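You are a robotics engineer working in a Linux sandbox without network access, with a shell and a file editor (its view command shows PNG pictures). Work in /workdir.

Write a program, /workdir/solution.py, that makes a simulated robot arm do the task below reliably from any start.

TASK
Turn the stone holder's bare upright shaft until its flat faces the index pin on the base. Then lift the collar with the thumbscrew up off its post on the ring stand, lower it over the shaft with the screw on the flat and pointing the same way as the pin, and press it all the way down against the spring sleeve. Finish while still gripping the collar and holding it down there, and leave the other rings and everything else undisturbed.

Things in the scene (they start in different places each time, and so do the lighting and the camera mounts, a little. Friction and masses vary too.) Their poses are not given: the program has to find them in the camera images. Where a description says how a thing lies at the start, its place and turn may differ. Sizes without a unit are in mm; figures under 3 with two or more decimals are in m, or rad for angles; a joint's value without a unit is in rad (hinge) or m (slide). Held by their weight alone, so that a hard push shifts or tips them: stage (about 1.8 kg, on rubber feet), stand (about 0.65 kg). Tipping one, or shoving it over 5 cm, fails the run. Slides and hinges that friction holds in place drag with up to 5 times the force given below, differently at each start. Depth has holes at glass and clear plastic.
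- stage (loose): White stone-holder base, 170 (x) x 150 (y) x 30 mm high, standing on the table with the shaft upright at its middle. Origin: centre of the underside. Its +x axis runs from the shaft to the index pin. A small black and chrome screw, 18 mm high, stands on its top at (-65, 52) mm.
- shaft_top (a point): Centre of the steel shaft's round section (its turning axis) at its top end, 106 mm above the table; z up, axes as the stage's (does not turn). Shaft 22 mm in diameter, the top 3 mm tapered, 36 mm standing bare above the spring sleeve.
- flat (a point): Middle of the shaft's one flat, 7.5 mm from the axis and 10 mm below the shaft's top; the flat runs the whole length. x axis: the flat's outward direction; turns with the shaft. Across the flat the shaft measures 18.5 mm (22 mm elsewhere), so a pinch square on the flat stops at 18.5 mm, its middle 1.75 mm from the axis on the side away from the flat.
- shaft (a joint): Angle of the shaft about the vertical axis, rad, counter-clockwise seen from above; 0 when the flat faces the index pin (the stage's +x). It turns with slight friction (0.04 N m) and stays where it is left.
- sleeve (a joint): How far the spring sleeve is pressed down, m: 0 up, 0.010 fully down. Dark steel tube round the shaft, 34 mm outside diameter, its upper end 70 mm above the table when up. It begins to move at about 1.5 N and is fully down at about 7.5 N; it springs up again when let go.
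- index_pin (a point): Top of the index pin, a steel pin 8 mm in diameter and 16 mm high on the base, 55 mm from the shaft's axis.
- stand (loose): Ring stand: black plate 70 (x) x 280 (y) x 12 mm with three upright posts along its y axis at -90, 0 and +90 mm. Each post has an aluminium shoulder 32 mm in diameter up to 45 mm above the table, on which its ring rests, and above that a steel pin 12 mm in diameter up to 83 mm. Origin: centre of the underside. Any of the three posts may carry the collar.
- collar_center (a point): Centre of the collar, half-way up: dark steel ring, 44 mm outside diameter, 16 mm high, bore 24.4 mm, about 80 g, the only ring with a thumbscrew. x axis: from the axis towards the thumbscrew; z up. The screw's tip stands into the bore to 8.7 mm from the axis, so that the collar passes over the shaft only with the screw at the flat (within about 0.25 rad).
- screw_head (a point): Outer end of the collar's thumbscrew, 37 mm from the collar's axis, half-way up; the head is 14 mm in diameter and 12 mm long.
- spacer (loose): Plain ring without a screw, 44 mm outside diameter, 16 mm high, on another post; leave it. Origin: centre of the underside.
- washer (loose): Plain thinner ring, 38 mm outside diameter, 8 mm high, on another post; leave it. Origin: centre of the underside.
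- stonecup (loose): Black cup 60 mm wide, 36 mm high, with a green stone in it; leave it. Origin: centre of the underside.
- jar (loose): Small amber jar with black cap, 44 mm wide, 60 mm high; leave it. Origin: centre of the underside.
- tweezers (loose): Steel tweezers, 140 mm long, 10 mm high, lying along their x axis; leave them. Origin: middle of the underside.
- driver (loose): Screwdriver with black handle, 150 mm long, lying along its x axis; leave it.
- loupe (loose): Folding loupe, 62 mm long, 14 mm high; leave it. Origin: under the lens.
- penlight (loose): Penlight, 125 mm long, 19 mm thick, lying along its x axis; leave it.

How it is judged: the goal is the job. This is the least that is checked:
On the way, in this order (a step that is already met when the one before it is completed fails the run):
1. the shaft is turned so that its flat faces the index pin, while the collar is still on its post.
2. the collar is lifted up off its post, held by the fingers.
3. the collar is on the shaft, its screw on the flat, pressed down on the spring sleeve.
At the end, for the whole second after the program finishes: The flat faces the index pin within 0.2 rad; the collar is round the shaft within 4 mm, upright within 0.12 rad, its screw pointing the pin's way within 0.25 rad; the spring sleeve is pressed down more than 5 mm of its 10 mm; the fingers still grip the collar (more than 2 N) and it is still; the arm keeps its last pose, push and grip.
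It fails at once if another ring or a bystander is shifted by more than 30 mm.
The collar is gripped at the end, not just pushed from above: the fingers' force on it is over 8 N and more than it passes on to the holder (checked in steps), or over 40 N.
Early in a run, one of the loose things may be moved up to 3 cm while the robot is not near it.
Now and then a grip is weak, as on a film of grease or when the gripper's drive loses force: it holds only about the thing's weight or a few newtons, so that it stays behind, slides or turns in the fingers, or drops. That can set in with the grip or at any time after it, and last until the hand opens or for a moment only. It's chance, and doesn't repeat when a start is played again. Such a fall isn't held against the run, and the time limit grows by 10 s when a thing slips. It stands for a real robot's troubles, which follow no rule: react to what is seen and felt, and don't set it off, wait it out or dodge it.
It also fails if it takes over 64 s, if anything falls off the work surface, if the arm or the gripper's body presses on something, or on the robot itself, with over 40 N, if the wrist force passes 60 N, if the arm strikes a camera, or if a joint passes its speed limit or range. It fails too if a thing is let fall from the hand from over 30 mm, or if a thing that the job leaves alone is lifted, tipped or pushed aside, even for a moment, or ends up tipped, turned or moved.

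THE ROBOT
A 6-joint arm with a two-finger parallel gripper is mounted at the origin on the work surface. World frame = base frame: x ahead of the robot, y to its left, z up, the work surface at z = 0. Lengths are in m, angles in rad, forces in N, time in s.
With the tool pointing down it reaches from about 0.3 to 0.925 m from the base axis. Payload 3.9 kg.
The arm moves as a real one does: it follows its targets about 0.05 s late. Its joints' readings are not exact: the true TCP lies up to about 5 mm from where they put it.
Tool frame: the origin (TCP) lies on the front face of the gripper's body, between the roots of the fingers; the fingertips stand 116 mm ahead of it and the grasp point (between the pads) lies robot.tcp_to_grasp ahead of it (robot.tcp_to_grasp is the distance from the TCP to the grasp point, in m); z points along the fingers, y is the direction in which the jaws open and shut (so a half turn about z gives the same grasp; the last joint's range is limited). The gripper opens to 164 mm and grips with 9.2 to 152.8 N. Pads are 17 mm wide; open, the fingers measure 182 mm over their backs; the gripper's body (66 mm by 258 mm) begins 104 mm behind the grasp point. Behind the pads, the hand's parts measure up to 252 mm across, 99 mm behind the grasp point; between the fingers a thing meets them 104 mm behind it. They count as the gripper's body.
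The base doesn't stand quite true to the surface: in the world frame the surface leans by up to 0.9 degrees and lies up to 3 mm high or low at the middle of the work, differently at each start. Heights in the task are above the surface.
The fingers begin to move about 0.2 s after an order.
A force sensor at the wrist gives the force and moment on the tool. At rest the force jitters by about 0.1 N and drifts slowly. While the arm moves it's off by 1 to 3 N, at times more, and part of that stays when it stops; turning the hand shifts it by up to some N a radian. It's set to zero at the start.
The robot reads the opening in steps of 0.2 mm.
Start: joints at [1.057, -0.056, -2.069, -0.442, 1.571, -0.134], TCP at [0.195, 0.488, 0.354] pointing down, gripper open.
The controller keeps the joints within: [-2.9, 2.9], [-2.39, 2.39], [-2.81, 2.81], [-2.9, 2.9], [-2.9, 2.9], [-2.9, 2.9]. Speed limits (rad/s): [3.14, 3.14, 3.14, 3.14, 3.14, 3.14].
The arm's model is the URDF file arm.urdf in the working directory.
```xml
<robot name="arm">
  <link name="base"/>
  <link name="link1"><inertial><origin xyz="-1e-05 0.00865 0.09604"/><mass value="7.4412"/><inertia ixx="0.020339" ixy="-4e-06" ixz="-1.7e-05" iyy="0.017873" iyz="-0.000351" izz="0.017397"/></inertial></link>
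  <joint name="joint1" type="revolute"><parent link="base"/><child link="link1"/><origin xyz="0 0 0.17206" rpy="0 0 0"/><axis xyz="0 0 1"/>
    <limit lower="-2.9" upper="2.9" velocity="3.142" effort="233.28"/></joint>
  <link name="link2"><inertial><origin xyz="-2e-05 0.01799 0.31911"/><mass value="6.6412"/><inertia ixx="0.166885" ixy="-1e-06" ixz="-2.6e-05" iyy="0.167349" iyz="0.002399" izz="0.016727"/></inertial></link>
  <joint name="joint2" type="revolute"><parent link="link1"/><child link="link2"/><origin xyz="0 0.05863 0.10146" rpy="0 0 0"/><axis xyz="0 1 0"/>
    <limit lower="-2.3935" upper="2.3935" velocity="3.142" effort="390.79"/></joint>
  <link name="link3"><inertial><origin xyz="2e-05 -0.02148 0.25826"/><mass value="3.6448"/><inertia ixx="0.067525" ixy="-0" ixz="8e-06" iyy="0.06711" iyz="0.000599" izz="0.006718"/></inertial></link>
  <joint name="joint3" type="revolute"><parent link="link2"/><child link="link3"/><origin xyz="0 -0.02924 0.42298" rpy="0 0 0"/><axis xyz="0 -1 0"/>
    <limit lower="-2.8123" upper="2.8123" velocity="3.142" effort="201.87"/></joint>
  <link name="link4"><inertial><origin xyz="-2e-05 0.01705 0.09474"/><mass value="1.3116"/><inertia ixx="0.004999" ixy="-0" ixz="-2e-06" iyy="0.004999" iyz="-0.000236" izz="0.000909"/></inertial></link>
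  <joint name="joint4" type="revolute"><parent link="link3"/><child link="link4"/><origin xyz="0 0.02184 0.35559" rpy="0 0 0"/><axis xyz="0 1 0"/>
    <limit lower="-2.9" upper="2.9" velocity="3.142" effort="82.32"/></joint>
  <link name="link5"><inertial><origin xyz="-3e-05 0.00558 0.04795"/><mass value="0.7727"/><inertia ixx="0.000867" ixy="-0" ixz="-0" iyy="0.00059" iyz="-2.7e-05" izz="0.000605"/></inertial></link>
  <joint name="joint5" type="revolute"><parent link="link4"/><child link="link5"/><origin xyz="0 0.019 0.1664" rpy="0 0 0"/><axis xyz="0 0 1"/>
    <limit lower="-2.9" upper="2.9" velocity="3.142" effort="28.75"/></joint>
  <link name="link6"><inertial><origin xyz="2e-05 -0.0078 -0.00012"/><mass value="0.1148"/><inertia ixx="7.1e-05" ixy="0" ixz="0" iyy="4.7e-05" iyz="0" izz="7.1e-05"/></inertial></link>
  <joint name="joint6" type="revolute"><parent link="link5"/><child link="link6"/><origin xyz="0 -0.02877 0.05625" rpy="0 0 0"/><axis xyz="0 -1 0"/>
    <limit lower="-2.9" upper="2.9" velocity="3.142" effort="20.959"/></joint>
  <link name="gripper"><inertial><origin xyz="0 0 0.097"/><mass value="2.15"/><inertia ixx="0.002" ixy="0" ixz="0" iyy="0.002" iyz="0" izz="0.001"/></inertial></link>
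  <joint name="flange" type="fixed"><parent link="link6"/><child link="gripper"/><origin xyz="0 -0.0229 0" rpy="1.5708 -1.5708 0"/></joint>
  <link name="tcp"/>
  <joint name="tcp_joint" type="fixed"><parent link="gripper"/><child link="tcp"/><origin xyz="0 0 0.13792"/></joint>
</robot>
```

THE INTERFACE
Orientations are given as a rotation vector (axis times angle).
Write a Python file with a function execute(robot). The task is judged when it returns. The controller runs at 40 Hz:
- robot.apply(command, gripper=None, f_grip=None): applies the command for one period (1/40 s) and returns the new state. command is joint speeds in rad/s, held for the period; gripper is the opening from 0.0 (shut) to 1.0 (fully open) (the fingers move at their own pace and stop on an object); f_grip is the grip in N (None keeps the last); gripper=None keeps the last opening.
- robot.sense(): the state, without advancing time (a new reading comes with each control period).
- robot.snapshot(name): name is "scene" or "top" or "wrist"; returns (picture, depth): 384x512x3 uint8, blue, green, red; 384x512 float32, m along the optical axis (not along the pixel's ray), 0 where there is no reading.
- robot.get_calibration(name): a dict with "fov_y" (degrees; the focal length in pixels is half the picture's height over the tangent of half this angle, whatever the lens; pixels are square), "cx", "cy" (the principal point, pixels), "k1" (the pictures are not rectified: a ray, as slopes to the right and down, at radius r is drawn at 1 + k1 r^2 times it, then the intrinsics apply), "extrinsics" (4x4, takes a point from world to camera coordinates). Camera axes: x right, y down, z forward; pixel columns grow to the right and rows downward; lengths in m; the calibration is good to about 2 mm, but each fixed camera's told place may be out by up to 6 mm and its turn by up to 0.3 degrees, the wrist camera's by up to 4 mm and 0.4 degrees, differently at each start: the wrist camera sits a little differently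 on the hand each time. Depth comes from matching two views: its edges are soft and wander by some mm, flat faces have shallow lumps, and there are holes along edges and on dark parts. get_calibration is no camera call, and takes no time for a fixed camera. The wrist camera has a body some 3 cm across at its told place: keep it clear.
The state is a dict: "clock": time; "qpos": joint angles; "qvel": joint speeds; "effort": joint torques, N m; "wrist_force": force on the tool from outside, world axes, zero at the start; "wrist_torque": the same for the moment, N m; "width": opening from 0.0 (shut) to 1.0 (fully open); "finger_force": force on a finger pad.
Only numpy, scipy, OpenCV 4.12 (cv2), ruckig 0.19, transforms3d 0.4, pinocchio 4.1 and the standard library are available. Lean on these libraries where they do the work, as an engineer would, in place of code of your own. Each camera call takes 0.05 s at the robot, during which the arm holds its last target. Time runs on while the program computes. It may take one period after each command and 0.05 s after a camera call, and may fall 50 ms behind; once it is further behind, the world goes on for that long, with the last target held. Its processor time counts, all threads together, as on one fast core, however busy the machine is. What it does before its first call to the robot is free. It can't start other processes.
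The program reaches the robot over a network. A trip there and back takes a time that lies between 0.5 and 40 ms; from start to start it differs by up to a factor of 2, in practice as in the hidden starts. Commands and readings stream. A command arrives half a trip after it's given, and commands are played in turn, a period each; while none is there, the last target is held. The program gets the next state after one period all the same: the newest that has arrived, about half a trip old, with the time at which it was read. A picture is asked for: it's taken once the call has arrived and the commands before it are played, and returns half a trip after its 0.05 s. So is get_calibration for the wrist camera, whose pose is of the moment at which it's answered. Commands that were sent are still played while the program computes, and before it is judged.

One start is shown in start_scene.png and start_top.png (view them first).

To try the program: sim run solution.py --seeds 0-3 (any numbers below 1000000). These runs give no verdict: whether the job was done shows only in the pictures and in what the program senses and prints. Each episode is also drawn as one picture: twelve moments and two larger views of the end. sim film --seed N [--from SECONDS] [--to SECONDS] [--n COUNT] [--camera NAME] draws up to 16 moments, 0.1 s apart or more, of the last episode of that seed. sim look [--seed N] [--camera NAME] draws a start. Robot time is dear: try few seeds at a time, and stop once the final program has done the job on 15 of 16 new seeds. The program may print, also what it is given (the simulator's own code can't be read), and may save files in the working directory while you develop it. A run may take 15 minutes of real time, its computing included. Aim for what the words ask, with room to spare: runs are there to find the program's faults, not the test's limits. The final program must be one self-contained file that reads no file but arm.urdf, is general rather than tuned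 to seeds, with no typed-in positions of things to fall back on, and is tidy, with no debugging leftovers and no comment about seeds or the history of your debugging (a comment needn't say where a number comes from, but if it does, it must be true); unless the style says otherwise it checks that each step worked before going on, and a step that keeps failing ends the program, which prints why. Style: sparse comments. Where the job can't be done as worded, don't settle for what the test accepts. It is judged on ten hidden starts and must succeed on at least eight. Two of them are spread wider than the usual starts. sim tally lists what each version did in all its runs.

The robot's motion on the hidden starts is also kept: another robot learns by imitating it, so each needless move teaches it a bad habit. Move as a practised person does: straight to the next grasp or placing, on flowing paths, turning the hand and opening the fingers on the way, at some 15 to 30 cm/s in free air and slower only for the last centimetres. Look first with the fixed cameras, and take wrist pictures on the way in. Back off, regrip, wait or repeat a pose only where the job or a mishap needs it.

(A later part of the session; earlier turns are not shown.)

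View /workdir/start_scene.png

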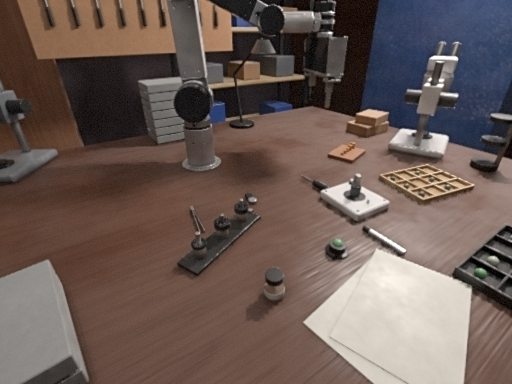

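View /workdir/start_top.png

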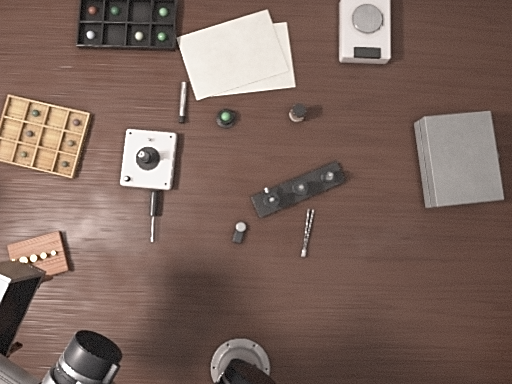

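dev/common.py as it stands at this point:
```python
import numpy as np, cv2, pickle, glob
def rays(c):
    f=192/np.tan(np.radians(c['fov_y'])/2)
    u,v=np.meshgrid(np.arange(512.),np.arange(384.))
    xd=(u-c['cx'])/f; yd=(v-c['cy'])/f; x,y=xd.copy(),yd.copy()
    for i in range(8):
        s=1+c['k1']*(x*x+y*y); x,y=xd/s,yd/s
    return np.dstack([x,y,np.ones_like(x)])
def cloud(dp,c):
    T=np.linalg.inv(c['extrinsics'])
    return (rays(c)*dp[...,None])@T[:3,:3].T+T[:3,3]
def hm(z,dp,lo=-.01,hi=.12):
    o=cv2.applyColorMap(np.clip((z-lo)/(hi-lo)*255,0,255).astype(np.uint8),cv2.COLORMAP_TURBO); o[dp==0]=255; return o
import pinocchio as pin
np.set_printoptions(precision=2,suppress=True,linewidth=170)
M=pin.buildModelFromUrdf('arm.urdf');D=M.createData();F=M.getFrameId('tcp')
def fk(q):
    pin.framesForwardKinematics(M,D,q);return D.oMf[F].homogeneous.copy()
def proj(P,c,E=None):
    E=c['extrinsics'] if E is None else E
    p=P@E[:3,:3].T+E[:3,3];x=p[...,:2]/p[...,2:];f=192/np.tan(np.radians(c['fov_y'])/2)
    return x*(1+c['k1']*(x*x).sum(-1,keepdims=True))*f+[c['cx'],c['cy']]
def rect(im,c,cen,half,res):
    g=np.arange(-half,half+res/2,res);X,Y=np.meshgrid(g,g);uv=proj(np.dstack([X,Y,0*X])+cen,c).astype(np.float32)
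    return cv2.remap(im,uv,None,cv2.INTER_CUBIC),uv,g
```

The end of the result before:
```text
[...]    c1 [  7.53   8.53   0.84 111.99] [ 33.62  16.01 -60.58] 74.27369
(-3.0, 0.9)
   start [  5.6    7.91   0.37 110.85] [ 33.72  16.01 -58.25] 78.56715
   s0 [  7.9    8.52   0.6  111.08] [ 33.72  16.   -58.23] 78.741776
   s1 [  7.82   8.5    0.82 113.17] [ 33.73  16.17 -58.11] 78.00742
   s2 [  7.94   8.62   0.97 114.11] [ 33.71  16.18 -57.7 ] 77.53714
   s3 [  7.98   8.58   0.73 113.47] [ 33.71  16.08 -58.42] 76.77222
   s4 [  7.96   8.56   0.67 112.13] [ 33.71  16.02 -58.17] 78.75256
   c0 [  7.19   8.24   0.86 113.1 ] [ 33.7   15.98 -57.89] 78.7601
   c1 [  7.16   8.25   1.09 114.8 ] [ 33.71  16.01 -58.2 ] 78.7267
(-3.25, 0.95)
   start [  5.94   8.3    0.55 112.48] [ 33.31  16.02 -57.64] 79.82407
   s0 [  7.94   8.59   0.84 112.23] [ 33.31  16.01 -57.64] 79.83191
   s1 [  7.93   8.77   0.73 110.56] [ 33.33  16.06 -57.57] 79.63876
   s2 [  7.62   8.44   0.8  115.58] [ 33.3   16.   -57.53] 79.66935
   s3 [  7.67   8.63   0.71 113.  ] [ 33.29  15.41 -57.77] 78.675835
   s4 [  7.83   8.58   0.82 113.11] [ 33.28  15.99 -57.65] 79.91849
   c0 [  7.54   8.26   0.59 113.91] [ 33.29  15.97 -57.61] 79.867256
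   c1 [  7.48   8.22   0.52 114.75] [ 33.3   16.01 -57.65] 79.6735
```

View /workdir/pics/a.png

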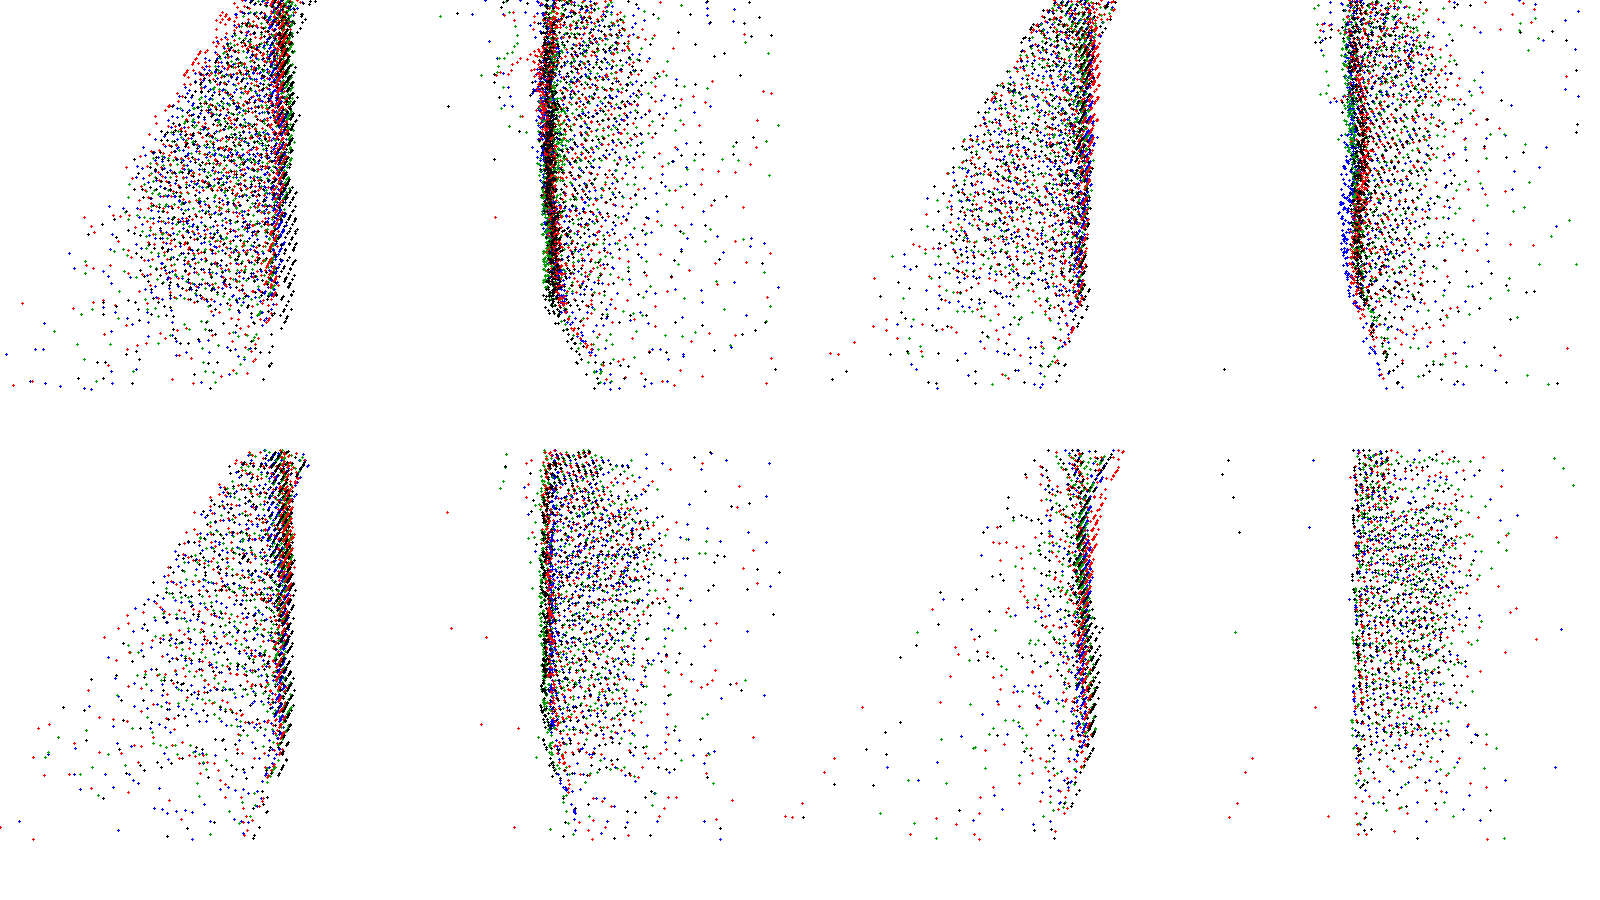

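```bash
cd /workdir; cat > solution.py <<'E'
"""Turn the holder's shaft to its index pin, fit the collar over it and hold it pressed down."""
import itertools
from collections import namedtuple

import cv2
import numpy as np
import pinocchio as pin
from ruckig import InputParameter, OutputParameter, Result, Ruckig, Synchronization
from scipy import ndimage

cv2.setNumThreads(1)

DT = 1 / 40
UP = np.array([0.0, 0.0, 1.0])
STROKE = 0.164
TIP = 0.012  # fingertips beyond the grasp point
PAD_HALF = 0.0083
YAW_RANGE = 2.55  # hand yaw either side of the arm's bearing

BASE_TOP = 0.030
SHAFT_TOP = 0.106
SLEEVE_TOP = 0.070
SLEEVE_TRAVEL = 0.010
ACROSS_FLAT = 0.0185
FLAT_OFFSET = 0.00175
BASE_DOTS = np.array([0.070 + 0.060j, 0.070 - 0.060j, -0.070 - 0.060j])  # dark corner screws, x + iy
BASE_KNOB = -0.065 + 0.052j
INDEX_PIN = 0.055

POST_PITCH = 0.090
POST_TOP = 0.083
SHOULDER = 0.045
COLLAR_R = 0.022
BORE_R = 0.0122
COLLAR_HALF = 0.008
SCREW_R = 0.031

FAST = 0.28
SHAFT_OPENING = 0.044
COLLAR_OPENING = 0.066
SHAFT_GRIP = 45.0
COLLAR_GRIP = 70.0
PRESS = 13.0

ANGLES = np.radians(np.arange(0, 360, 2))

Stage = namedtuple("Stage", "top yaw")
Collar = namedtuple("Collar", "centre axes")  # axes: x to the screw, z up


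class Failure(Exception):
    """A step cannot be completed."""


class Mishap(Exception):
    """The collar has to be taken up again."""


# ---------------------------------------------------------------- geometry

def wrap(angle):
    return (angle + np.pi) % (2 * np.pi) - np.pi


def heading(v):
    return np.arctan2(v[1], v[0])


def apart(a, b):
    return np.hypot(a[..., 0] - b[..., 0], a[..., 1] - b[..., 1])


def rotation(yaw, pitch=0.0):
    return pin.rpy.rpyToMatrix(0.0, float(pitch), float(yaw))


def xyz(planar, z=0.0):
    """Points from complex x + iy and a height."""
    return np.stack(np.broadcast_arrays(np.real(planar), np.imag(planar), z), -1)


def square_grid(half, step):
    ticks = np.arange(-round(half / step), round(half / step) + 1) * step
    return ticks[None, :] + 1j * ticks[:, None]


def peaks(score, size, floor):
    """Local maxima above floor, best first, at least size cells apart."""
    score = score.astype(np.float32)
    cells = np.argwhere((score >= cv2.dilate(score, np.ones((size, size), np.uint8))) & (score > floor))
    kept = []
    for i, j in sorted(cells.tolist(), key=lambda c: -score[c[0], c[1]]):
        if all(max(abs(i - a), abs(j - b)) >= size for a, b in kept):
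            kept.append((i, j))
    return kept


def fit_plane(points, bands):
    """Coefficients of z = a x + b y + c, fitted within ever narrower bands."""
    design = np.c_[points[:, :2], np.ones(len(points))]
    plane = np.array([0.0, 0.0, np.median(points[:, 2])])
    for band in bands:
        inside = np.abs(points[:, 2] - design @ plane) < band
        if inside.sum() > 10:
            plane = np.linalg.lstsq(design[inside], points[inside, 2], rcond=None)[0]
    return plane


# ---------------------------------------------------------------- cameras

class Lens:
    def __init__(self, calibration):
        self.focal = 192 / np.tan(np.radians(calibration["fov_y"]) / 2)
        self.centre = np.array([calibration["cx"], calibration["cy"]])
        self.k1 = float(calibration["k1"])
        x, y = np.meshgrid(*[np.float32((np.arange(n) - c) / self.focal) for n, c in zip((512, 384), self.centre)])
        drawn, scale = x * x + y * y, 1.0
        for _ in range(5):
            scale = 1 + self.k1 * drawn / (scale * scale)
        self.rays = cv2.merge([x / scale, y / scale, np.ones_like(x)])


class View:
    """A picture with its points in the world frame; pixels without a reading hold NaN."""

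    def __init__(self, picture, depth, lens, pose):
        self.lens, self.pose = lens, pose
        self.colour = picture.astype(np.float32)
        self.gray = cv2.cvtColor(self.colour, cv2.COLOR_BGR2GRAY)
        self.local = lens.rays * np.where(depth > 0, depth, np.float32("nan"))[..., None]
        self.points = cv2.transform(self.local, pose[:3])
        self.clear = np.ones(depth.shape, np.float32)

    def hide(self, mask):
        self.points[mask] = np.nan
        self.clear = 1 - cv2.dilate(mask.astype(np.float32), np.ones((5, 5), np.uint8))

    def sample(self, image, points, mode=cv2.INTER_CUBIC, outside=0.0):
        local = (points - self.pose[:3, 3]) @ self.pose[:3, :3]
        slope = np.clip(local[..., :2] / local[..., 2:], -1.2, 1.2)
        bend = 1 + self.lens.k1 * (slope[..., :1] ** 2 + slope[..., 1:] ** 2)
        pixels = np.float32(slope * bend * self.lens.focal + self.lens.centre)
        rows = pixels.reshape(len(pixels) if pixels.ndim > 2 else 1, -1, 2)
        values = cv2.remap(image, rows, None, mode, borderValue=(outside,) * 3)
        return values.reshape(points.shape[:-1] + image.shape[2:])

    def seen_at(self, points):
        """The surface points that the camera sees when it looks towards the given points."""
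        return self.sample(self.points, points, cv2.INTER_NEAREST, np.nan)

    def around(self, centre, reach):
        x, y = self.points[..., 0] - float(centre[0]), self.points[..., 1] - float(centre[1])
        return self.points[x * x + y * y < reach * reach]


# ---------------------------------------------------------------- the overhead survey

def survey(view):
    """Rough poses of the stage and of the collar, and the stand's middle."""
    some = view.points[::5, ::5].reshape(-1, 3)
    a, b, c = np.float32(fit_plane(some[np.isfinite(some[:, 2])], (0.03, 0.015, 0.008, 0.006)))
    raw = view.points[..., 2] - a * view.points[..., 0] - b * view.points[..., 1] - c
    known, raw = np.isfinite(raw).astype(np.float32), np.nan_to_num(raw)
    height, smooth = (cv2.GaussianBlur(raw, (0, 0), s) / (cv2.GaussianBlur(known, (0, 0), s) + 1e-3) for s in (0.8, 3))
    uprights = []
    for cell in peaks(np.where(cv2.dilate(smooth, np.ones((15, 15), np.uint8)) < 0.125, smooth, 0), 11, 0.04):
        ray = view.pose[:3, :3] @ view.lens.rays[cell]
        spot = view.pose[:3, 3] + ray * (smooth[cell] - view.pose[2, 3]) / ray[2]
        uprights.append(complex(*spot[:2]))
    return (survey_stage(view, height, uprights), *survey_stand(view, height, uprights))


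def survey_stage(view, height, uprights):
    def misfit(spot):
        base = view.sample(height, xyz(spot + 0.06 * np.exp(1j * ANGLES), BASE_TOP))
        shaft = view.sample(height, xyz(spot + square_grid(0.009, 0.003), SHAFT_TOP))
        return np.abs(base - BASE_TOP).mean() + 0.3 * abs(shaft.max() - SHAFT_TOP)

    spot = min(uprights, key=misfit, default=None)
    if spot is None or misfit(spot) > 0.018:
        raise Failure("the stone holder is not in the overhead picture")
    t = np.linspace(-0.9, 0.9, 15)
    outline = np.r_[1 + 1j * t, -1 + 1j * t, t + 1j, t - 1j]
    turns = np.exp(1j * ANGLES)[:, None]

    def brightness(shape, z):
        return view.sample(view.gray, xyz(spot + turns * shape, z)).mean(1)

    inner, outer = (brightness(outline.real * (0.085 + d) + 1j * outline.imag * (0.075 + d), BASE_TOP)
                    for d in (-0.005, 0.005))
    knob = brightness(BASE_KNOB + square_grid(0.006, 0.002).ravel(), BASE_TOP + 0.008)
    return Stage(xyz(spot, SHAFT_TOP), wrap(ANGLES[np.argmax(inner - outer - 0.2 * knob)]))


def survey_stand(view, height, uprights):
    plate = (np.array([-1.43, -0.5, 0.5, 1.43])[:, None] + 1j * np.linspace(-0.3, 0.3, 7)).ravel()
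    rows = []
    for ends in itertools.combinations(uprights, 2):
        middle, step = (ends[0] + ends[1]) / 2, (ends[1] - ends[0]) / 2
        if abs(abs(step) - POST_PITCH) < 0.009:
            third = min(uprights, key=lambda spot: abs(spot - middle))
            if abs(third - middle) < 0.015:
                misfit = np.abs(view.sample(height, xyz(middle + step * plate, 0.012)) - 0.012).mean()
                rows.append((misfit + 0.3 * abs(third - middle), [ends[0], third, ends[1]]))
    if not rows:
        raise Failure("the ring stand is not in the overhead picture")
    posts = np.array(min(rows, key=lambda row: row[0])[1])
    heads = xyz(posts[:, None] + SCREW_R * np.exp(1j * ANGLES), SHOULDER + 0.013)
    shine = view.sample(view.colour, heads).min(-1)
    score = np.clip(view.sample(height, heads), 0.012, 0.05) / 0.02 + shine / np.median(shine) / 2
    post, angle = np.unravel_index(ndimage.gaussian_filter1d(score, 3, mode="wrap").argmax(), score.shape)
    level = SHOULDER + COLLAR_HALF
    return Collar(xyz(posts[post], level), rotation(ANGLES[angle])), xyz(posts[1], level)


# ---------------------------------------------------------------- the holder from close by

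def dark_dots(view, centre, half, step, radius):
    """Small dark dots that lie on the level surface through centre, as x + iy, clearest first."""
    grid = square_grid(half, step) + complex(*centre[:2])
    plane = xyz(grid, centre[2])
    patch = cv2.GaussianBlur(view.sample(view.gray, plane), (0, 0), 0.18 * radius / step)
    rim = cv2.erode(patch, np.uint8(np.abs(np.abs(square_grid(radius, step)) - radius) < step / 2))
    contrast = (rim - patch) / (rim + 10)
    dots = []
    for i, j in peaks(contrast, round(2 * radius / step), 0.07)[:12]:
        near = np.s_[max(i - 5, 0):i + 6, max(j - 5, 0):j + 6]
        if np.mean(np.abs(view.seen_at(plane[near])[..., 2] - centre[2]) < 0.005) > 0.6:
            weight = np.maximum((rim[i, j] + patch[i, j]) / 2 - patch[near], 0)
            dots.append(np.average(grid[near], weights=weight))
    return dots


def find_stage(view, guess):
    """The stage's pose from the dots on its base and shaft, and whether the shaft's top is in sight."""
    points = view.around(guess.top, 0.075)
    base = points[np.abs(points[:, 2] - (guess.top[2] - SHAFT_TOP + BASE_TOP)) < 0.014]
    if len(base) < 500:
        return None, False
    level = float(np.median(base[:, 2]))
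    top = level + SHAFT_TOP - BASE_TOP
    face = points[np.abs(points[:, 2] - top) < 0.003]
    axis = dark_dots(view, np.r_[np.median(face[:, :2], 0), top], 0.007, 0.0003, 0.0033)[:1] if len(face) > 60 else []
    dots = dark_dots(view, np.r_[guess.top[:2], level], 0.14, 0.001, 0.006)
    matches = [(0j, dot) for dot in axis] + list(itertools.product(BASE_DOTS, dots))
    best, best_score = None, 0
    for (m0, d0), (m1, d1) in itertools.combinations(matches, 2):
        if m0 == m1 or abs(abs(d1 - d0) - abs(m1 - m0)) > 0.004:
            continue
        turn = np.exp(1j * np.angle((d1 - d0) / (m1 - m0)))
        origin = (d0 + d1 - turn * (m0 + m1)) / 2
        agreement = np.cos(np.angle(turn) - guess.yaw)
        if abs(agreement) < 0.8 or abs(origin - complex(*guess.top[:2])) > 0.065:
            continue
        model, seen = np.array([(m, d) for m, d in matches if abs(origin + turn * m - d) < 0.005]).T
        pin_top = view.seen_at(xyz(origin + turn * INDEX_PIN + square_grid(0.002, 0.001), level + 0.014))
        score = len(model) + 1.5 * np.mean(np.abs(pin_top[..., 2] - level - 0.013) < 0.009) + 0.4 * agreement
        if score > best_score:
            yaw = np.angle(np.vdot(model - model.mean(), seen - seen.mean()))
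            origin = seen[0] if model[0] == 0 else seen.mean() - np.exp(1j * yaw) * model.mean()
            best, best_score = (Stage(xyz(origin, top), yaw), model[0] == 0), score
    return best or (None, False)


def flat_evidence(view, stage):
    """For each of ANGLES from the pin, how clearly the shaft's tapered top has a straight edge there."""
    strip = np.arange(0.0036, 0.0071, 0.0004)[:, None] + 1j * np.arange(-0.0048, 0.0049, 0.0008)
    points = stage.top + xyz(np.exp(1j * (stage.yaw + ANGLES))[:, None, None] * strip)
    shade = view.sample(cv2.GaussianBlur(view.gray, (0, 0), 0.6), points)
    across, along = np.gradient(shade, 0.4, 0.8, axis=(1, 2))
    weight = view.sample(view.clear, points, cv2.INTER_NEAREST) / np.sqrt(across ** 2 + along ** 2 + 8.0 ** 2)
    score = np.abs((across * weight).mean(2)).mean(1) - np.abs(along * weight).mean((1, 2))
    return ndimage.gaussian_filter1d(score, 1.5, mode="wrap")


# ---------------------------------------------------------------- the collar from close by

def ring_spots(points, centre, reach):
    """Places where a raised round face of about the collar's size shows in the points."""
    step = 0.002
    grid = square_grid(reach, step) + complex(*centre[:2])
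    cells = np.rint((points[:, :2] - centre[:2]) / step).astype(int) + len(grid) // 2
    height = np.full(grid.shape, -1, np.float32)
    np.maximum.at(height.ravel(), np.ravel_multi_index(cells.T[::-1], grid.shape, "clip"), points[:, 2])

    def circle(radius):
        return np.stack([np.roll(height, (round(s.imag), round(s.real)), (0, 1))
                         for s in radius / step * np.exp(1j * ANGLES[::12])])

    face = circle(0.017)
    level = np.sort(face, 0)[len(face) // 2]
    score = (np.abs(face - level) < 0.006).mean(0) * (circle(0.028) < level - 0.006).mean(0) * (level > 0)
    return [xyz(grid[cell], level[cell]) for cell in peaks(cv2.GaussianBlur(score, (0, 0), 1), 9, 0.4)]


def ring_shift(view, top, axes, by_edges):
    """The shift in its own plane that best lays the ring's face on the depth, or on the picture's edges."""
    step, search = 0.0005, 0.002 if by_edges else 0.005
    plane = top + xyz(square_grid(0.027 + search, step)) @ axes.T
    stencil = square_grid(0.027, step)
    r = np.abs(stencil)

    def overlap(image, shape):
        return cv2.matchTemplate(np.float32(image), np.float32(shape), cv2.TM_CCORR)

    if by_edges:
        patch = cv2.GaussianBlur(view.sample(view.colour, plane), (0, 0), 1)
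        gy, gx = np.gradient(patch, axis=(0, 1))
        edge = ((gx + 1j * gy) ** 2).mean(2)
        edge *= view.sample(view.clear, plane, cv2.INTER_NEAREST) / (np.abs(edge) + 2.0) ** 0.75
        rims = sum(np.exp(-((r - rim) / 0.0006) ** 2) for rim in (COLLAR_R - 0.0003, BORE_R + 0.0003))
        rims = rims * np.exp(2j * np.angle(stencil))
        score = overlap(edge.real, rims.real) + overlap(edge.imag, rims.imag)
    else:
        rise = (view.seen_at(plane) - top) @ axes[:, 2]
        face = (r > BORE_R) & (r < COLLAR_R)
        score = -overlap(rise < -0.003, face) - overlap(np.abs(rise) < 0.003, ~face & (r > 0.009) & (r < 0.027))
    weight = np.maximum(score - (score.max() - 0.1 * np.ptp(score)), 0) + 1e-9
    return axes @ xyz(np.average(square_grid(search, step), weights=weight))


def fit_collar(view, points, top):
    """The ring whose upper face is near top, and how clearly it carries a thumbscrew (up to 1)."""
    points = points[apart(points, top) < 0.035]
    axes = np.eye(3)
    for band, by_edges in ((0.008, False), (0.004, False), (0.003, True)):
        local = (points - top) @ axes
        face = local[(np.abs(np.hypot(local[:, 0], local[:, 1]) - 0.0172) < 0.0025) & (np.abs(local[:, 2]) < band)]
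        if len(face) < 40:
            return None, 0
        a, b, c = fit_plane(face, (band, 0.003, 0.0015))
        top = top + c * axes[:, 2]
        axes = axes @ pin.exp3(np.array([np.arctan(b), -np.arctan(a), 0.0]))
        top = top + ring_shift(view, top, axes, by_edges)
    centre = top - COLLAR_HALF * axes[:, 2]

    def filled(radii):
        spots = xyz(np.exp(1j * ANGLES)[:, None] * radii, 0.003)
        rise = (view.seen_at(centre + spots @ axes.T) - centre) @ axes[:, 2]
        return (np.abs(rise - 0.004) < 0.0065).sum(1) / np.maximum(np.isfinite(rise).sum(1), len(radii) / 2)

    head = filled(SCREW_R + np.linspace(-0.003, 0.004, 8))
    lump, beyond = (ndimage.uniform_filter1d(f, 9, mode="wrap") for f in (head, filled(np.linspace(0.043, 0.047, 4))))
    score = lump - 0.6 * beyond - (np.roll(lump, 16) + np.roll(lump, -16)) / 2
    best = score.argmax()
    angle = np.angle(np.sum(head * np.exp(1j * ANGLES) * (np.abs(wrap(ANGLES - ANGLES[best])) < 0.45)))
    return Collar(centre, axes @ rotation(angle)), score[best]


def find_collar(view, near, reach):
    points = view.around(near, reach + 0.03)
    for top in sorted(ring_spots(points, near, reach + 0.03)[:10], key=lambda spot: apart(spot, near)):
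        collar, screw = fit_collar(view, points, top)
        if screw > 0.55:
            return collar
    return None


def mount_error(points, width):
    """How far the open fingers, given as points in the hand frame, appear from where they are."""
    ahead, aside = [], []
    points = points[(np.abs(points[..., 2] - 0.015) < 0.018) & (np.abs(points[..., 0]) < 0.02)]
    for side in (-1, 1):
        finger = points[np.abs(side * points[:, 1] - width / 2) < 0.02]
        if len(finger) < 50:
            raise Failure("the wrist camera does not see the fingers")
        inner = np.median(finger[finger[:, 0] < np.median(finger[:, 0]), 1])
        ahead.append(np.median(finger[side * (finger[:, 1] - inner) > 0.002, 0]))
        aside.append(inner)
    return np.array([np.mean(ahead) - PAD_HALF, np.mean(aside), 0.0])
E
cat > dev/t1.py <<'E'
import sys,time;sys.path.insert(0,'.')
from common import fk,pickle,glob
from solution import *
H=np.diag([1.,-1,-1,1]);H[2,3]=.1042
tops=[pickle.load(open(f,'rb'))['top'] for f in sorted(glob.glob('data/c0*'))]
for im,dp,c in tops:
    t=time.time();s,co,mid=survey(View(im,dp,Lens(c),np.linalg.inv(c['extrinsics'])));print(s.top*1e3,round(s.yaw,2),co.centre*1e3,round(heading(co.axes[:,0]),2),mid*1e3,time.time()-t)
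for f in sorted(glob.glob('data/c1*')):
    L=pickle.load(open(f,'rb'));_,_,im,dp,c,_=L[0];st,co,mid=survey(View(im,dp,Lens(c),np.linalg.inv(c['extrinsics'])));e=np.zeros(3)
    print(f,st.top*1e3,st.yaw,co.centre*1e3,heading(co.axes[:,0]))
    for _,tag,im,dp,c,s in L[2:]:
        ln=Lens(c);t=time.time();Th=fk(s['qpos'])@H;m=np.linalg.inv(Th)@np.linalg.inv(c['extrinsics']);m[:3,3]-=e
        v=View(im,dp,ln,Th@m);ph=cv2.transform(v.local,m[:3])
        if tag=='start':e=mount_error(ph,s['width']*.164);print(' e',e*1e3);continue
        v.hide(ph[...,2]>-.018)
        if tag[0]=='s':
            r,ok=find_stage(v,st)
            if r is None:print(tag,None);continue
            ev=flat_evidence(v,r);k=ev.argmax();print(' ',tag,r.top*1e3,'%.3f'%r.yaw,ok,'flat %.2f  %.2f next %.2f'%(wrap(ANGLES[k]),ev[k],ev[abs(wrap(ANGLES-ANGLES[k]))>.5].max()),'%.3f'%(time.time()-t))
        else:
            r=find_collar(v,mid,.14);print(' ',tag,r and (r.centre*1e3,heading(r.axes[:,0]),r.axes[:,2]),time.time()-t)
E
python dev/t1.py
```

```text
[481.02 347.52 106.  ] 0.35 [451.15 -84.54  53.  ] 0.28 [451.15 -84.54  53.  ] 0.03231549263000488
[521.83 110.83 106.  ] -0.28 [ 542.34 -129.5    53.  ] -0.38 [ 502.51 -211.87   53.  ] 0.014264106750488281
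[470.47 142.69 106.  ] -0.35 [596.89 -37.93  53.  ] 0.45 [ 587.97 -122.29   53.  ] 0.012540340423583984
[471.5  201.57 106.  ] -0.24 [ 549.   -110.17   53.  ] -0.1 [ 549.   -110.17   53.  ] 0.013081550598144531
[578.57 177.18 106.  ] -0.14 [ 508.23 -197.66   53.  ] -0.03 [ 519.05 -105.66   53.  ] 0.012896060943603516
[541.7 182.7 106. ] -0.28 [ 645.08 -101.48   53.  ] 0.14 [ 659.77 -191.64   53.  ] 0.013363122940063477
data/c1_15917.pkl [481.02 347.52 106.  ] 0.34906585039886595 [451.15 -84.54  53.  ] 0.2792526803190927
 e [-2.1   2.32  0.  ]
  s0 [488.1  332.91 105.04] 0.320 True flat 0.91  0.42 next 0.17 0.016
  s1 [511.16 323.01 105.2 ] 0.317 True flat 0.73  0.50 next 0.18 0.017
  s2 [511.57 323.15 105.18] 0.317 True flat 0.77  0.50 next 0.14 0.013
  s3 [511.58 322.72 105.38] 0.314 True flat 0.80  0.44 next 0.31 0.012
s4 None
  c0 (array([451.17, -91.77,  52.51]), np.float64(0.25811056147970574), array([ 0.02, -0.01,  1.  ])) 0.020079374313354492
  c1 (array([451.43, -91.76,  52.23]), np.float64(0.25691668935598255), array([0.03, 0.  , 1.  ])) 0.019679546356201172
data/c1_25425.pkl [471.5  201.57 106.  ] -0.24434609527920514 [ 549.   -110.17   53.  ] -0.10471975511965972
 e [-0.16 -0.25  0.  ]
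  s0 [490.3  191.78 104.28] -0.246 True flat 1.12  0.46 next 0.23 0.013
  s1 [490.61 191.76 104.75] -0.243 True flat 1.12  0.52 next 0.20 0.011
  s2 [491.1  191.92 104.63] -0.244 True flat 1.12  0.65 next 0.17 0.011
  s3 [491.31 191.65 104.52] -0.244 True flat 1.01  0.48 next 0.26 0.011
  s4 [490.89 191.67 104.53] -0.251 True flat -1.50  0.16 next 0.11 0.011
  c0 (array([ 547.19, -107.44,   51.4 ]), np.float64(-0.2838356456680366), array([ 0.01, -0.02,  1.  ])) 0.018730640411376953
  c1 (array([ 547.94, -107.71,   51.43]), np.float64(-0.2519597704826945), array([ 0.01, -0.02,  1.  ])) 0.019550561904907227
data/c1_36007.pkl [470.47 142.69 106.  ] -0.3490658503988655 [596.89 -37.93  53.  ] 0.4537856055185257
 e [-3.05 -1.36  0.  ]
  s0 [463.51 139.17 107.71] -0.333 True flat 1.22  0.68 next 0.22 0.013
  s1 [463.29 139.48 108.34] -0.333 True flat 1.22  0.55 next 0.22 0.012
  s2 [467.05 121.96 108.22] -0.332 True flat 1.26  0.32 next 0.08 0.012
  s3 [467.24 121.38 108.42] -0.334 True flat 1.08  0.46 next 0.19 0.012
  s4 [466.1  121.9  108.54] -0.327 True flat 1.15  0.69 next 0.21 0.011
  c0 (array([586.32, -36.33,  53.56]), np.float64(0.20789863310596363), array([ 0.01, -0.02,  1.  ])) 0.03859138488769531
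  c1 (array([586.38, -37.7 ,  53.76]), np.float64(0.2388420940699328), array([ 0.02, -0.01,  1.  ])) 0.03194260597229004
data/c1_47810.pkl [521.83 110.83 106.  ] -0.2792526803190931 [ 542.34 -129.5    53.  ] -0.3839724354387528
 e [-3.01 -1.34  0.  ]
  s0 [531.05 118.11 104.41] -0.286 True flat 1.08  0.36 next 0.15 0.012
  s1 [530.93 118.58 104.3 ] -0.287 True flat 1.01  0.52 next 0.18 0.012
  s2 [531.46 118.89 104.2 ] -0.287 True flat 0.98  0.63 next 0.28 0.011
  s3 [531.81 118.7  104.17] -0.288 True flat -0.70  0.54 next 0.23 0.012
  s4 [531.43 118.45 104.33] -0.287 True flat -0.80  0.16 next 0.12 0.011
  c0 (array([ 535.98, -127.77,   47.92]), np.float64(-0.5240032740788317), array([-0.  , -0.01,  1.  ])) 0.030808687210083008
  c1 (array([ 536.37, -127.71,   47.93]), np.float64(-0.5459548532836457), array([ 0.  , -0.01,  1.  ])) 0.02919745445251465
```

```bash
cd /workdir; tail -5 solution.py; cat >> solution.py <<'E'


# ---------------------------------------------------------------- the arm

class Arm:
    """Moves a chosen point of the hand through poses (x, y, z, yaw, pitch).

    The hand frame sits at the grasp point, with z up the fingers and x towards the wrist camera.
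    """

    def __init__(self, robot):
        self.model = pin.buildModelFromUrdf("arm.urdf")
        self.data = self.model.createData()
        self.tcp = self.model.getFrameId("tcp")
        self.robot = robot
        self.tcp_to_hand = pin.SE3(np.diag([1.0, -1.0, -1.0]), UP * robot.tcp_to_grasp)
        self.state = robot.sense()
        self.q = np.array(self.state["qpos"])
        start = self.hand_at(self.q)
        self.pose = np.r_[start.translation, heading(start.rotation[:, 0]), 0.0]
        self.velocity, self.acceleration = np.zeros(5), np.zeros(5)
        self.point = np.zeros(3)
        self.opening, self.grip = STROKE, SHAFT_GRIP
        self.bias = np.zeros(3)
        calibration = robot.get_calibration("wrist")
        self.lens = Lens(calibration)
        self.mount = np.linalg.inv(calibration["extrinsics"] @ start.homogeneous)
        self.mount[:3, 3] -= mount_error(View(*robot.snapshot("wrist"), self.lens, self.mount).points, self.width)

    @property
    def width(self):
        return self.state["width"] * STROKE

    @property
    def force(self):
        return self.state["wrist_force"] - self.bias

    @property
    def hand(self):
        axes = rotation(*self.pose[3:])
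        return pin.SE3(axes, self.pose[:3] - axes @ self.point)

    def hand_at(self, q):
        pin.framesForwardKinematics(self.model, self.data, q)
        return self.data.oMf[self.tcp] * self.tcp_to_hand

    def tare(self):
        self.bias = np.array(self.state["wrist_force"])

    def steer_by(self, point):
        point = np.array(point, float)
        self.pose[:3], self.point = self.hand.act(point), point

    def look(self):
        """A wrist picture without the hand in it, and the hand's pose when it was taken."""
        before = self.state
        picture, depth = self.robot.snapshot("wrist")
        self.state = self.robot.sense()
        ahead = np.clip(self.state["clock"] - 0.05 - before["clock"], 0, 0.06)
        hand = self.hand_at(before["qpos"] + ahead * before["qvel"])
        view = View(picture, depth, self.lens, hand.homogeneous @ self.mount)
        x, y, z = cv2.split(cv2.transform(view.local, self.mount[:3]))
        outward = np.abs(y) - self.width / 2
        fingers = (np.abs(x) < 0.0115) & (outward > -0.001) & (outward < 0.014) & (z > -TIP - 0.008)
        view.hide(fingers | (z > 0.022))
        return view, hand

    def overhead(self):
        calibration = self.robot.get_calibration("top")
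        return View(*self.robot.snapshot("top"), Lens(calibration), np.linalg.inv(calibration["extrinsics"]))

    def step(self, yielding=False):
        if yielding:
            side = self.force[:2]
            self.pose[:2] += DT * np.clip(0.0006 * (side - np.clip(side, -2.0, 2.0)), -0.01, 0.01)
        goal, q = self.hand * self.tcp_to_hand.inverse(), self.q.copy()
        for _ in range(2):
            jacobian = pin.computeFrameJacobian(self.model, self.data, q, self.tcp)
            pin.framesForwardKinematics(self.model, self.data, q)
            error = pin.log6(self.data.oMf[self.tcp].actInv(goal)).vector
            q += np.linalg.solve(jacobian.T @ jacobian + 1e-5 * np.eye(6), jacobian.T @ error)
        speeds = (q - self.q) / DT
        if np.abs(speeds).max() > 2.9 or np.any(np.abs(q) > self.model.upperPositionLimit - 0.03):
            raise Failure("the move is beyond the arm's range")
        self.state = self.robot.apply(speeds, gripper=self.opening / STROKE, f_grip=self.grip)
        self.q = q

    def move(self, position, yaw=None, pitch=None, speed=FAST, leave=(0, 0, 0), spin=1.6, until=None, yielding=False):
        """Go to a pose and pass it with the velocity leave. True if until() ended the move early."""
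        target = np.r_[position, self.pose[3] if yaw is None else yaw, self.pose[4] if pitch is None else pitch]
        way = np.abs(target[:3] - self.pose[:3])
        limits = np.maximum(speed * np.maximum(way / (np.linalg.norm(way) + 1e-9), 0.4), np.abs(leave))
        planner, plan, out = Ruckig(5, DT), InputParameter(5), OutputParameter(5)
        plan.current_position, plan.target_position = self.pose, target
        plan.current_velocity, plan.target_velocity = self.velocity, np.r_[leave, 0.0, 0.0]
        plan.current_acceleration = self.acceleration
        plan.max_velocity = [*limits, spin, 0.8]
        plan.max_acceleration = [0.9, 0.9, 0.9, 5.0, 3.0]
        plan.max_jerk = [7.0, 7.0, 7.0, 35.0, 20.0]
        plan.synchronization = Synchronization.Phase
        result = Result.Working
        while result == Result.Working:
            result = planner.update(plan, out)
            self.pose += np.subtract(out.new_position, plan.current_position)
            self.velocity, self.acceleration = np.array(out.new_velocity), np.array(out.new_acceleration)
            out.pass_to_input(plan)
            self.step(yielding)
            if until and until():
                return True
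        return False

    def move_to_height(self, z, **options):
        return self.move(np.r_[self.pose[:2], z], **options)

    def halt(self):
        while np.abs(self.velocity).max() > 1e-6:
            self.velocity *= max(0.0, 1 - 1 / np.abs(self.velocity / [0.04, 0.04, 0.04, 0.2, 0.2]).max())
            self.pose += DT * self.velocity
            self.step()
        self.acceleration = np.zeros(5)

    def hold(self, seconds, until=None, yielding=False):
        for _ in range(round(seconds / DT)):
            if until and until():
                return True
            self.step(yielding)
        return False

    def close(self, size, grip):
        """Shut the fingers on a thing of the given size. True if they grip it firmly."""
        self.opening, self.grip = size - 0.010, grip
        firm = self.hold(1.2, lambda: self.state["finger_force"] > 0.8 * grip, yielding=True)
        return firm and abs(self.width - size) < 0.005

    def open(self, opening):
        enough = min(self.width + 0.008, opening - 0.002)
        self.opening = opening
        if not self.hold(1.5, lambda: self.width > enough):
            raise Failure("the fingers do not open")


def facing_out(yaw, place):
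    """The same direction, counted within half a turn of the arm's bearing at place."""
    return heading(place) + wrap(yaw - heading(place))


# ---------------------------------------------------------------- turning the shaft

def pinch_yaws(arm, stage, flat):
    """Hand yaws before and after the turn, and the side of the hand (+1 or -1 in y) that has the flat."""
    options = []
    for side, turn in itertools.product((1, -1), (flat, flat - np.copysign(2 * np.pi, flat))):
        end = facing_out(stage.yaw - side * np.pi / 2, stage.top)
        excess = max(0.0, *(abs(yaw - heading(stage.top)) - YAW_RANGE for yaw in (end, end + turn)))
        options.append((100 * excess + abs(end + turn - arm.pose[3]) + 2 * abs(turn), end + turn, end, side))
    return min(options)[1:]


def approach_shaft(arm, stage):
    """Come to just above the shaft with the jaws square to its flat. Returns the stage and the flat's angle."""
    evidence = np.zeros(len(ANGLES))
    for _ in range(6):
        view, _ = arm.look()
        found, in_sight = find_stage(view, stage)
        if not in_sight:
            stage = found or stage
            arm.move(stage.top + 0.07 * UP - 0.025 * rotation(arm.pose[3])[:, 0])
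            continue
        stage = found
        evidence += flat_evidence(view, stage)
        flat = wrap(ANGLES[evidence.argmax()])
        yaw = pinch_yaws(arm, stage, flat)[0]
        if apart(arm.pose, stage.top) < 0.006 and abs(arm.pose[3] - yaw) < 0.4:
            return stage, flat
        arm.move(stage.top + (TIP + 0.016) * UP, yaw, leave=-0.03 * UP)
    raise Failure("the wrist camera cannot make out the shaft")


def turn_shaft(arm, stage):
    arm.opening = SHAFT_OPENING
    lookout = stage.top + 0.065 * UP
    way = (lookout - arm.pose[:3]) / np.linalg.norm(lookout - arm.pose[:3])
    midway_yaw = heading(stage.top) + wrap(2 * (stage.yaw - heading(stage.top))) / 2
    arm.move(lookout - 0.06 * way, midway_yaw, leave=0.07 * way)
    for _ in range(4):
        stage, flat = approach_shaft(arm, stage)
        start, end, side = pinch_yaws(arm, stage, flat)
        arm.steer_by([0, side * FLAT_OFFSET, 0])
        arm.tare()
        if arm.move(stage.top - 0.006 * UP, start, speed=0.09, until=lambda: arm.force[2] > 10):
            arm.halt()
            print("The fingers met something beside the shaft.")
        else:
            arm.close(ACROSS_FLAT, SHAFT_GRIP)
            arm.move(arm.pose[:3], end, spin=1.3, yielding=True)
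            across = arm.width
            arm.open(COLLAR_OPENING)
            view, _ = arm.look()
            found, in_sight = find_stage(view, stage)
            stage = found or stage
            print(f"Shaft turned by {end - start:.2f} rad; the pinch measures {across * 1e3:.1f} mm.")
            if abs(across - ACROSS_FLAT) < 0.0006:
                arm.steer_by(np.zeros(3))
                return stage
        arm.steer_by(np.zeros(3))
        arm.opening = SHAFT_OPENING
        arm.move_to_height(stage.top[2] + TIP + 0.016)
    raise Failure("the flat does not come to face the index pin")


# ---------------------------------------------------------------- the collar

def fetch_collar(arm, collar, stand):
    yaw = facing_out(heading(collar.axes[:, 0]), collar.centre)
    arm.move(collar.centre + 0.075 * UP, yaw, leave=-0.04 * UP)
    view, _ = arm.look()
    collar = find_collar(view, stand, 0.14)
    yaw = facing_out(heading(collar.axes[:, 0]), collar.centre)
    arm.move(collar.centre + 0.027 * UP, yaw, speed=0.15, leave=-0.08 * UP)
    arm.tare()
    arm.move(collar.centre, speed=0.08)
    print(arm.close(2 * COLLAR_R, COLLAR_GRIP), arm.width)
    arm.move_to_height(collar.centre[2] + 0.05, speed=0.15, leave=0.12 * UP)


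def execute(robot):
    arm = Arm(robot)
    stage, collar, stand = survey(arm.overhead())
    stage = turn_shaft(arm, stage)
    arm.move_to_height(stage.top[2] + TIP + 0.006, speed=0.15, leave=0.12 * UP)
    fetch_collar(arm, collar, stand)
    arm.move(stage.top + 0.026 * UP, stage.yaw, leave=-0.02 * UP)
    view, hand = arm.look()
    held, screw = fit_collar(view, view.around(hand.translation, .05), hand.act(COLLAR_HALF * UP))
    print(hand.actInv(held.centre) * 1e3, pin.rpy.matrixToRpy(hand.rotation.T @ held.axes), screw, stage, find_stage(view, stage))
    arm.tare()
    arm.move_to_height(stage.top[2] - .032, speed=.035, until=lambda: arm.force[2] > 8, yielding=True)
    arm.halt()
    for i in range(80):
        arm.pose[2] -= DT * .001 * (PRESS - arm.force[2]); arm.step(True)
    arm.look()
    arm.hold(1)
E
cat > dev/tail.py <<'E'

_execute = execute
def execute(robot):
    import pickle
    log = {'steps': [], 'snaps': [], 'cal': {}, 'views': []}
    class R:
        tcp_to_grasp = robot.tcp_to_grasp
        def sense(s): return robot.sense()
        def apply(s, c, gripper=None, f_grip=None):
            gripper, f_grip = _fault(log, gripper, f_grip)
            st = robot.apply(c, gripper=gripper, f_grip=f_grip); log['steps'].append((st, np.array(c), gripper)); return st
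        def snapshot(s, n):
            b = robot.sense(); r = robot.snapshot(n); log['snaps'].append((n, *r, b, robot.sense())); return r
        def get_calibration(s, n):
            log['cal'][n] = robot.get_calibration(n); return log['cal'][n]
    look = Arm.look
    def look2(a):
        v, h = look(a); log['views'].append((len(log['snaps']) - 1, v.pose, h.homogeneous, a.mount.copy())); return v, h
    Arm.look = look2
    key = None
    try: _execute(R())
    finally:
        Arm.look = look
        key = '%06d' % (abs(log['cal']['top']['extrinsics'][0, 3]) * 1e6)
        log['end'] = robot.sense()['clock']
        for i in range(40): st = robot.apply(np.zeros(6)); log['steps'].append((st, np.zeros(6), 0))
        R().snapshot('wrist'); R().snapshot('scene')
        print('log', key + _TAG, 'end %.1f' % log['end'], 'after 1 s: F', st['wrist_force'].round(1), 'grip %.0f' % st['finger_force'])
        pickle.dump(log, open('/workdir/data/r_%s.pkl' % (key + _TAG), 'wb'))
_TAG = ''
def _fault(log, g, f): return g, f
E
cat > dev/run.sh <<'E'
cd /workdir; cat solution.py dev/tail.py $2 > dev/logged.py; sim run dev/logged.py --seeds $1 | grep -v 'printed:' | sed 's/peaks (.*limit)://'
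E
cat > dev/tr.py <<'E'
from common import *
import sys
L=pickle.load(open('data/r_%s.pkl'%sys.argv[1],'rb'));a,b,n=float(sys.argv[2]),float(sys.argv[3]),int(sys.argv[4])
print([(s[0],s[3]['clock'],s[4]['clock']) for s in L['snaps']])
for s,c,g in L['steps'][::n]:
    if a<=s['clock']<=b:
        T=fk(s['qpos']);J=pin.computeFrameJacobian(M,D,s['qpos'],F)
        print('%.2f'%s['clock'],((T[:3,3]+T[:3,2]*.1042)*1e3).round(1),'yaw %.2f v %.2f'%(np.arctan2(T[1,0],T[0,0]),np.linalg.norm((J@s['qvel'])[:3])),s['wrist_force'].round(1),'tz %.2f w %.1f/%.0f ff %.0f'%(s['wrist_torque'][2],s['width']*164,g*164,s['finger_force']))
E
bash dev/run.sh 0-2
```

```text
            raise Failure("the wrist camera does not see the fingers")
        inner = np.median(finger[finger[:, 0] < np.median(finger[:, 0]), 1])
        ahead.append(np.median(finger[side * (finger[:, 1] - inner) > 0.002, 0]))
        aside.append(inner)
    return np.array([np.mean(ahead) - PAD_HALF, np.mean(aside), 0.0])
seed 0: ran (17.1 s)
   {'wrist_N': 24.26, 'joint_speed': 0.58}
    Shaft turned by -1.33 rad; the pinch measures 17.9 mm.
    True 0.04331015482140679
    [ 0.92364814  0.47710716 -0.24470074] [ 0.00436258  0.00545738 -0.00993626] 1.0 Stage(top=array([0.46410674, 0.13865933, 0.10846367]), yaw=np.float64(-0.3346527079407834)) (Stage(top=array([0.46663128, 0.12298083, 0.10812815]), yaw=np.float64(-0.3357495686787879)), np.False_)
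    log 036007 end 14.7 after 1 s: F [-12.3  -6.4  19.7] grip 70
seed 1: ran (19.85 s)
   {'wrist_N': 14.31, 'joint_speed': 0.49}
    Shaft turned by -0.80 rad; the pinch measures 17.7 mm.
    Shaft turned by 0.10 rad; the pinch measures 17.9 mm.
    True 0.04331015482140679
    [ 0.756418    0.27226154 -0.63837035] [ 0.00826241  0.0270045  -0.00405081] 0.9999999999999999 Stage(top=array([0.48877923, 0.33289422, 0.1052077 ]), yaw=np.float64(0.3107687390471558)) (Stage(top=array([0.51121862, 0.3231676 , 0.10476966]), yaw=np.float64(0.31846624205579055)), np.True_)
    log 015917 end 17.4 after 1 s: F [ 0.5  0.5 11. ] grip 70
seed 2: stopped at 13.60 s: the program stopped with an error, or used up its computing time (13.6 s)
   {'wrist_N': 5.47, 'joint_speed': 0.42}
    Traceback (most recent call last):
      File "/workdir/dev/logged.py", line 633, in execute
        try: _execute(R())
             ~~~~~~~~^^^^^
      File "/workdir/dev/logged.py", line 599, in execute
        stage = turn_shaft(arm, stage)
      File "/workdir/dev/logged.py", line 578, in turn_shaft
        raise Failure("the flat does not come to face the index pin")
    program.Failure: the flat does not come to face the index pin
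    Shaft turned by -1.05 rad; the pinch measures 17.7 mm.
    Shaft turned by 0.00 rad; the pinch measures 17.7 mm.
    Shaft turned by 0.00 rad; the pinch measures 17.7 mm.
    Shaft turned by 0.00 rad; the pinch measures 17.7 mm.
    log 047810 end 12.5 after 1 s: F [-0.5 -0.2 -0.2] grip 0
seed 0 drawn, picture: /workdir/pics/film_13_0.png
seed 1 drawn, picture: /workdir/pics/film_13_1.png
seed 2 drawn, picture: /workdir/pics/film_13_2.png
3 run
```

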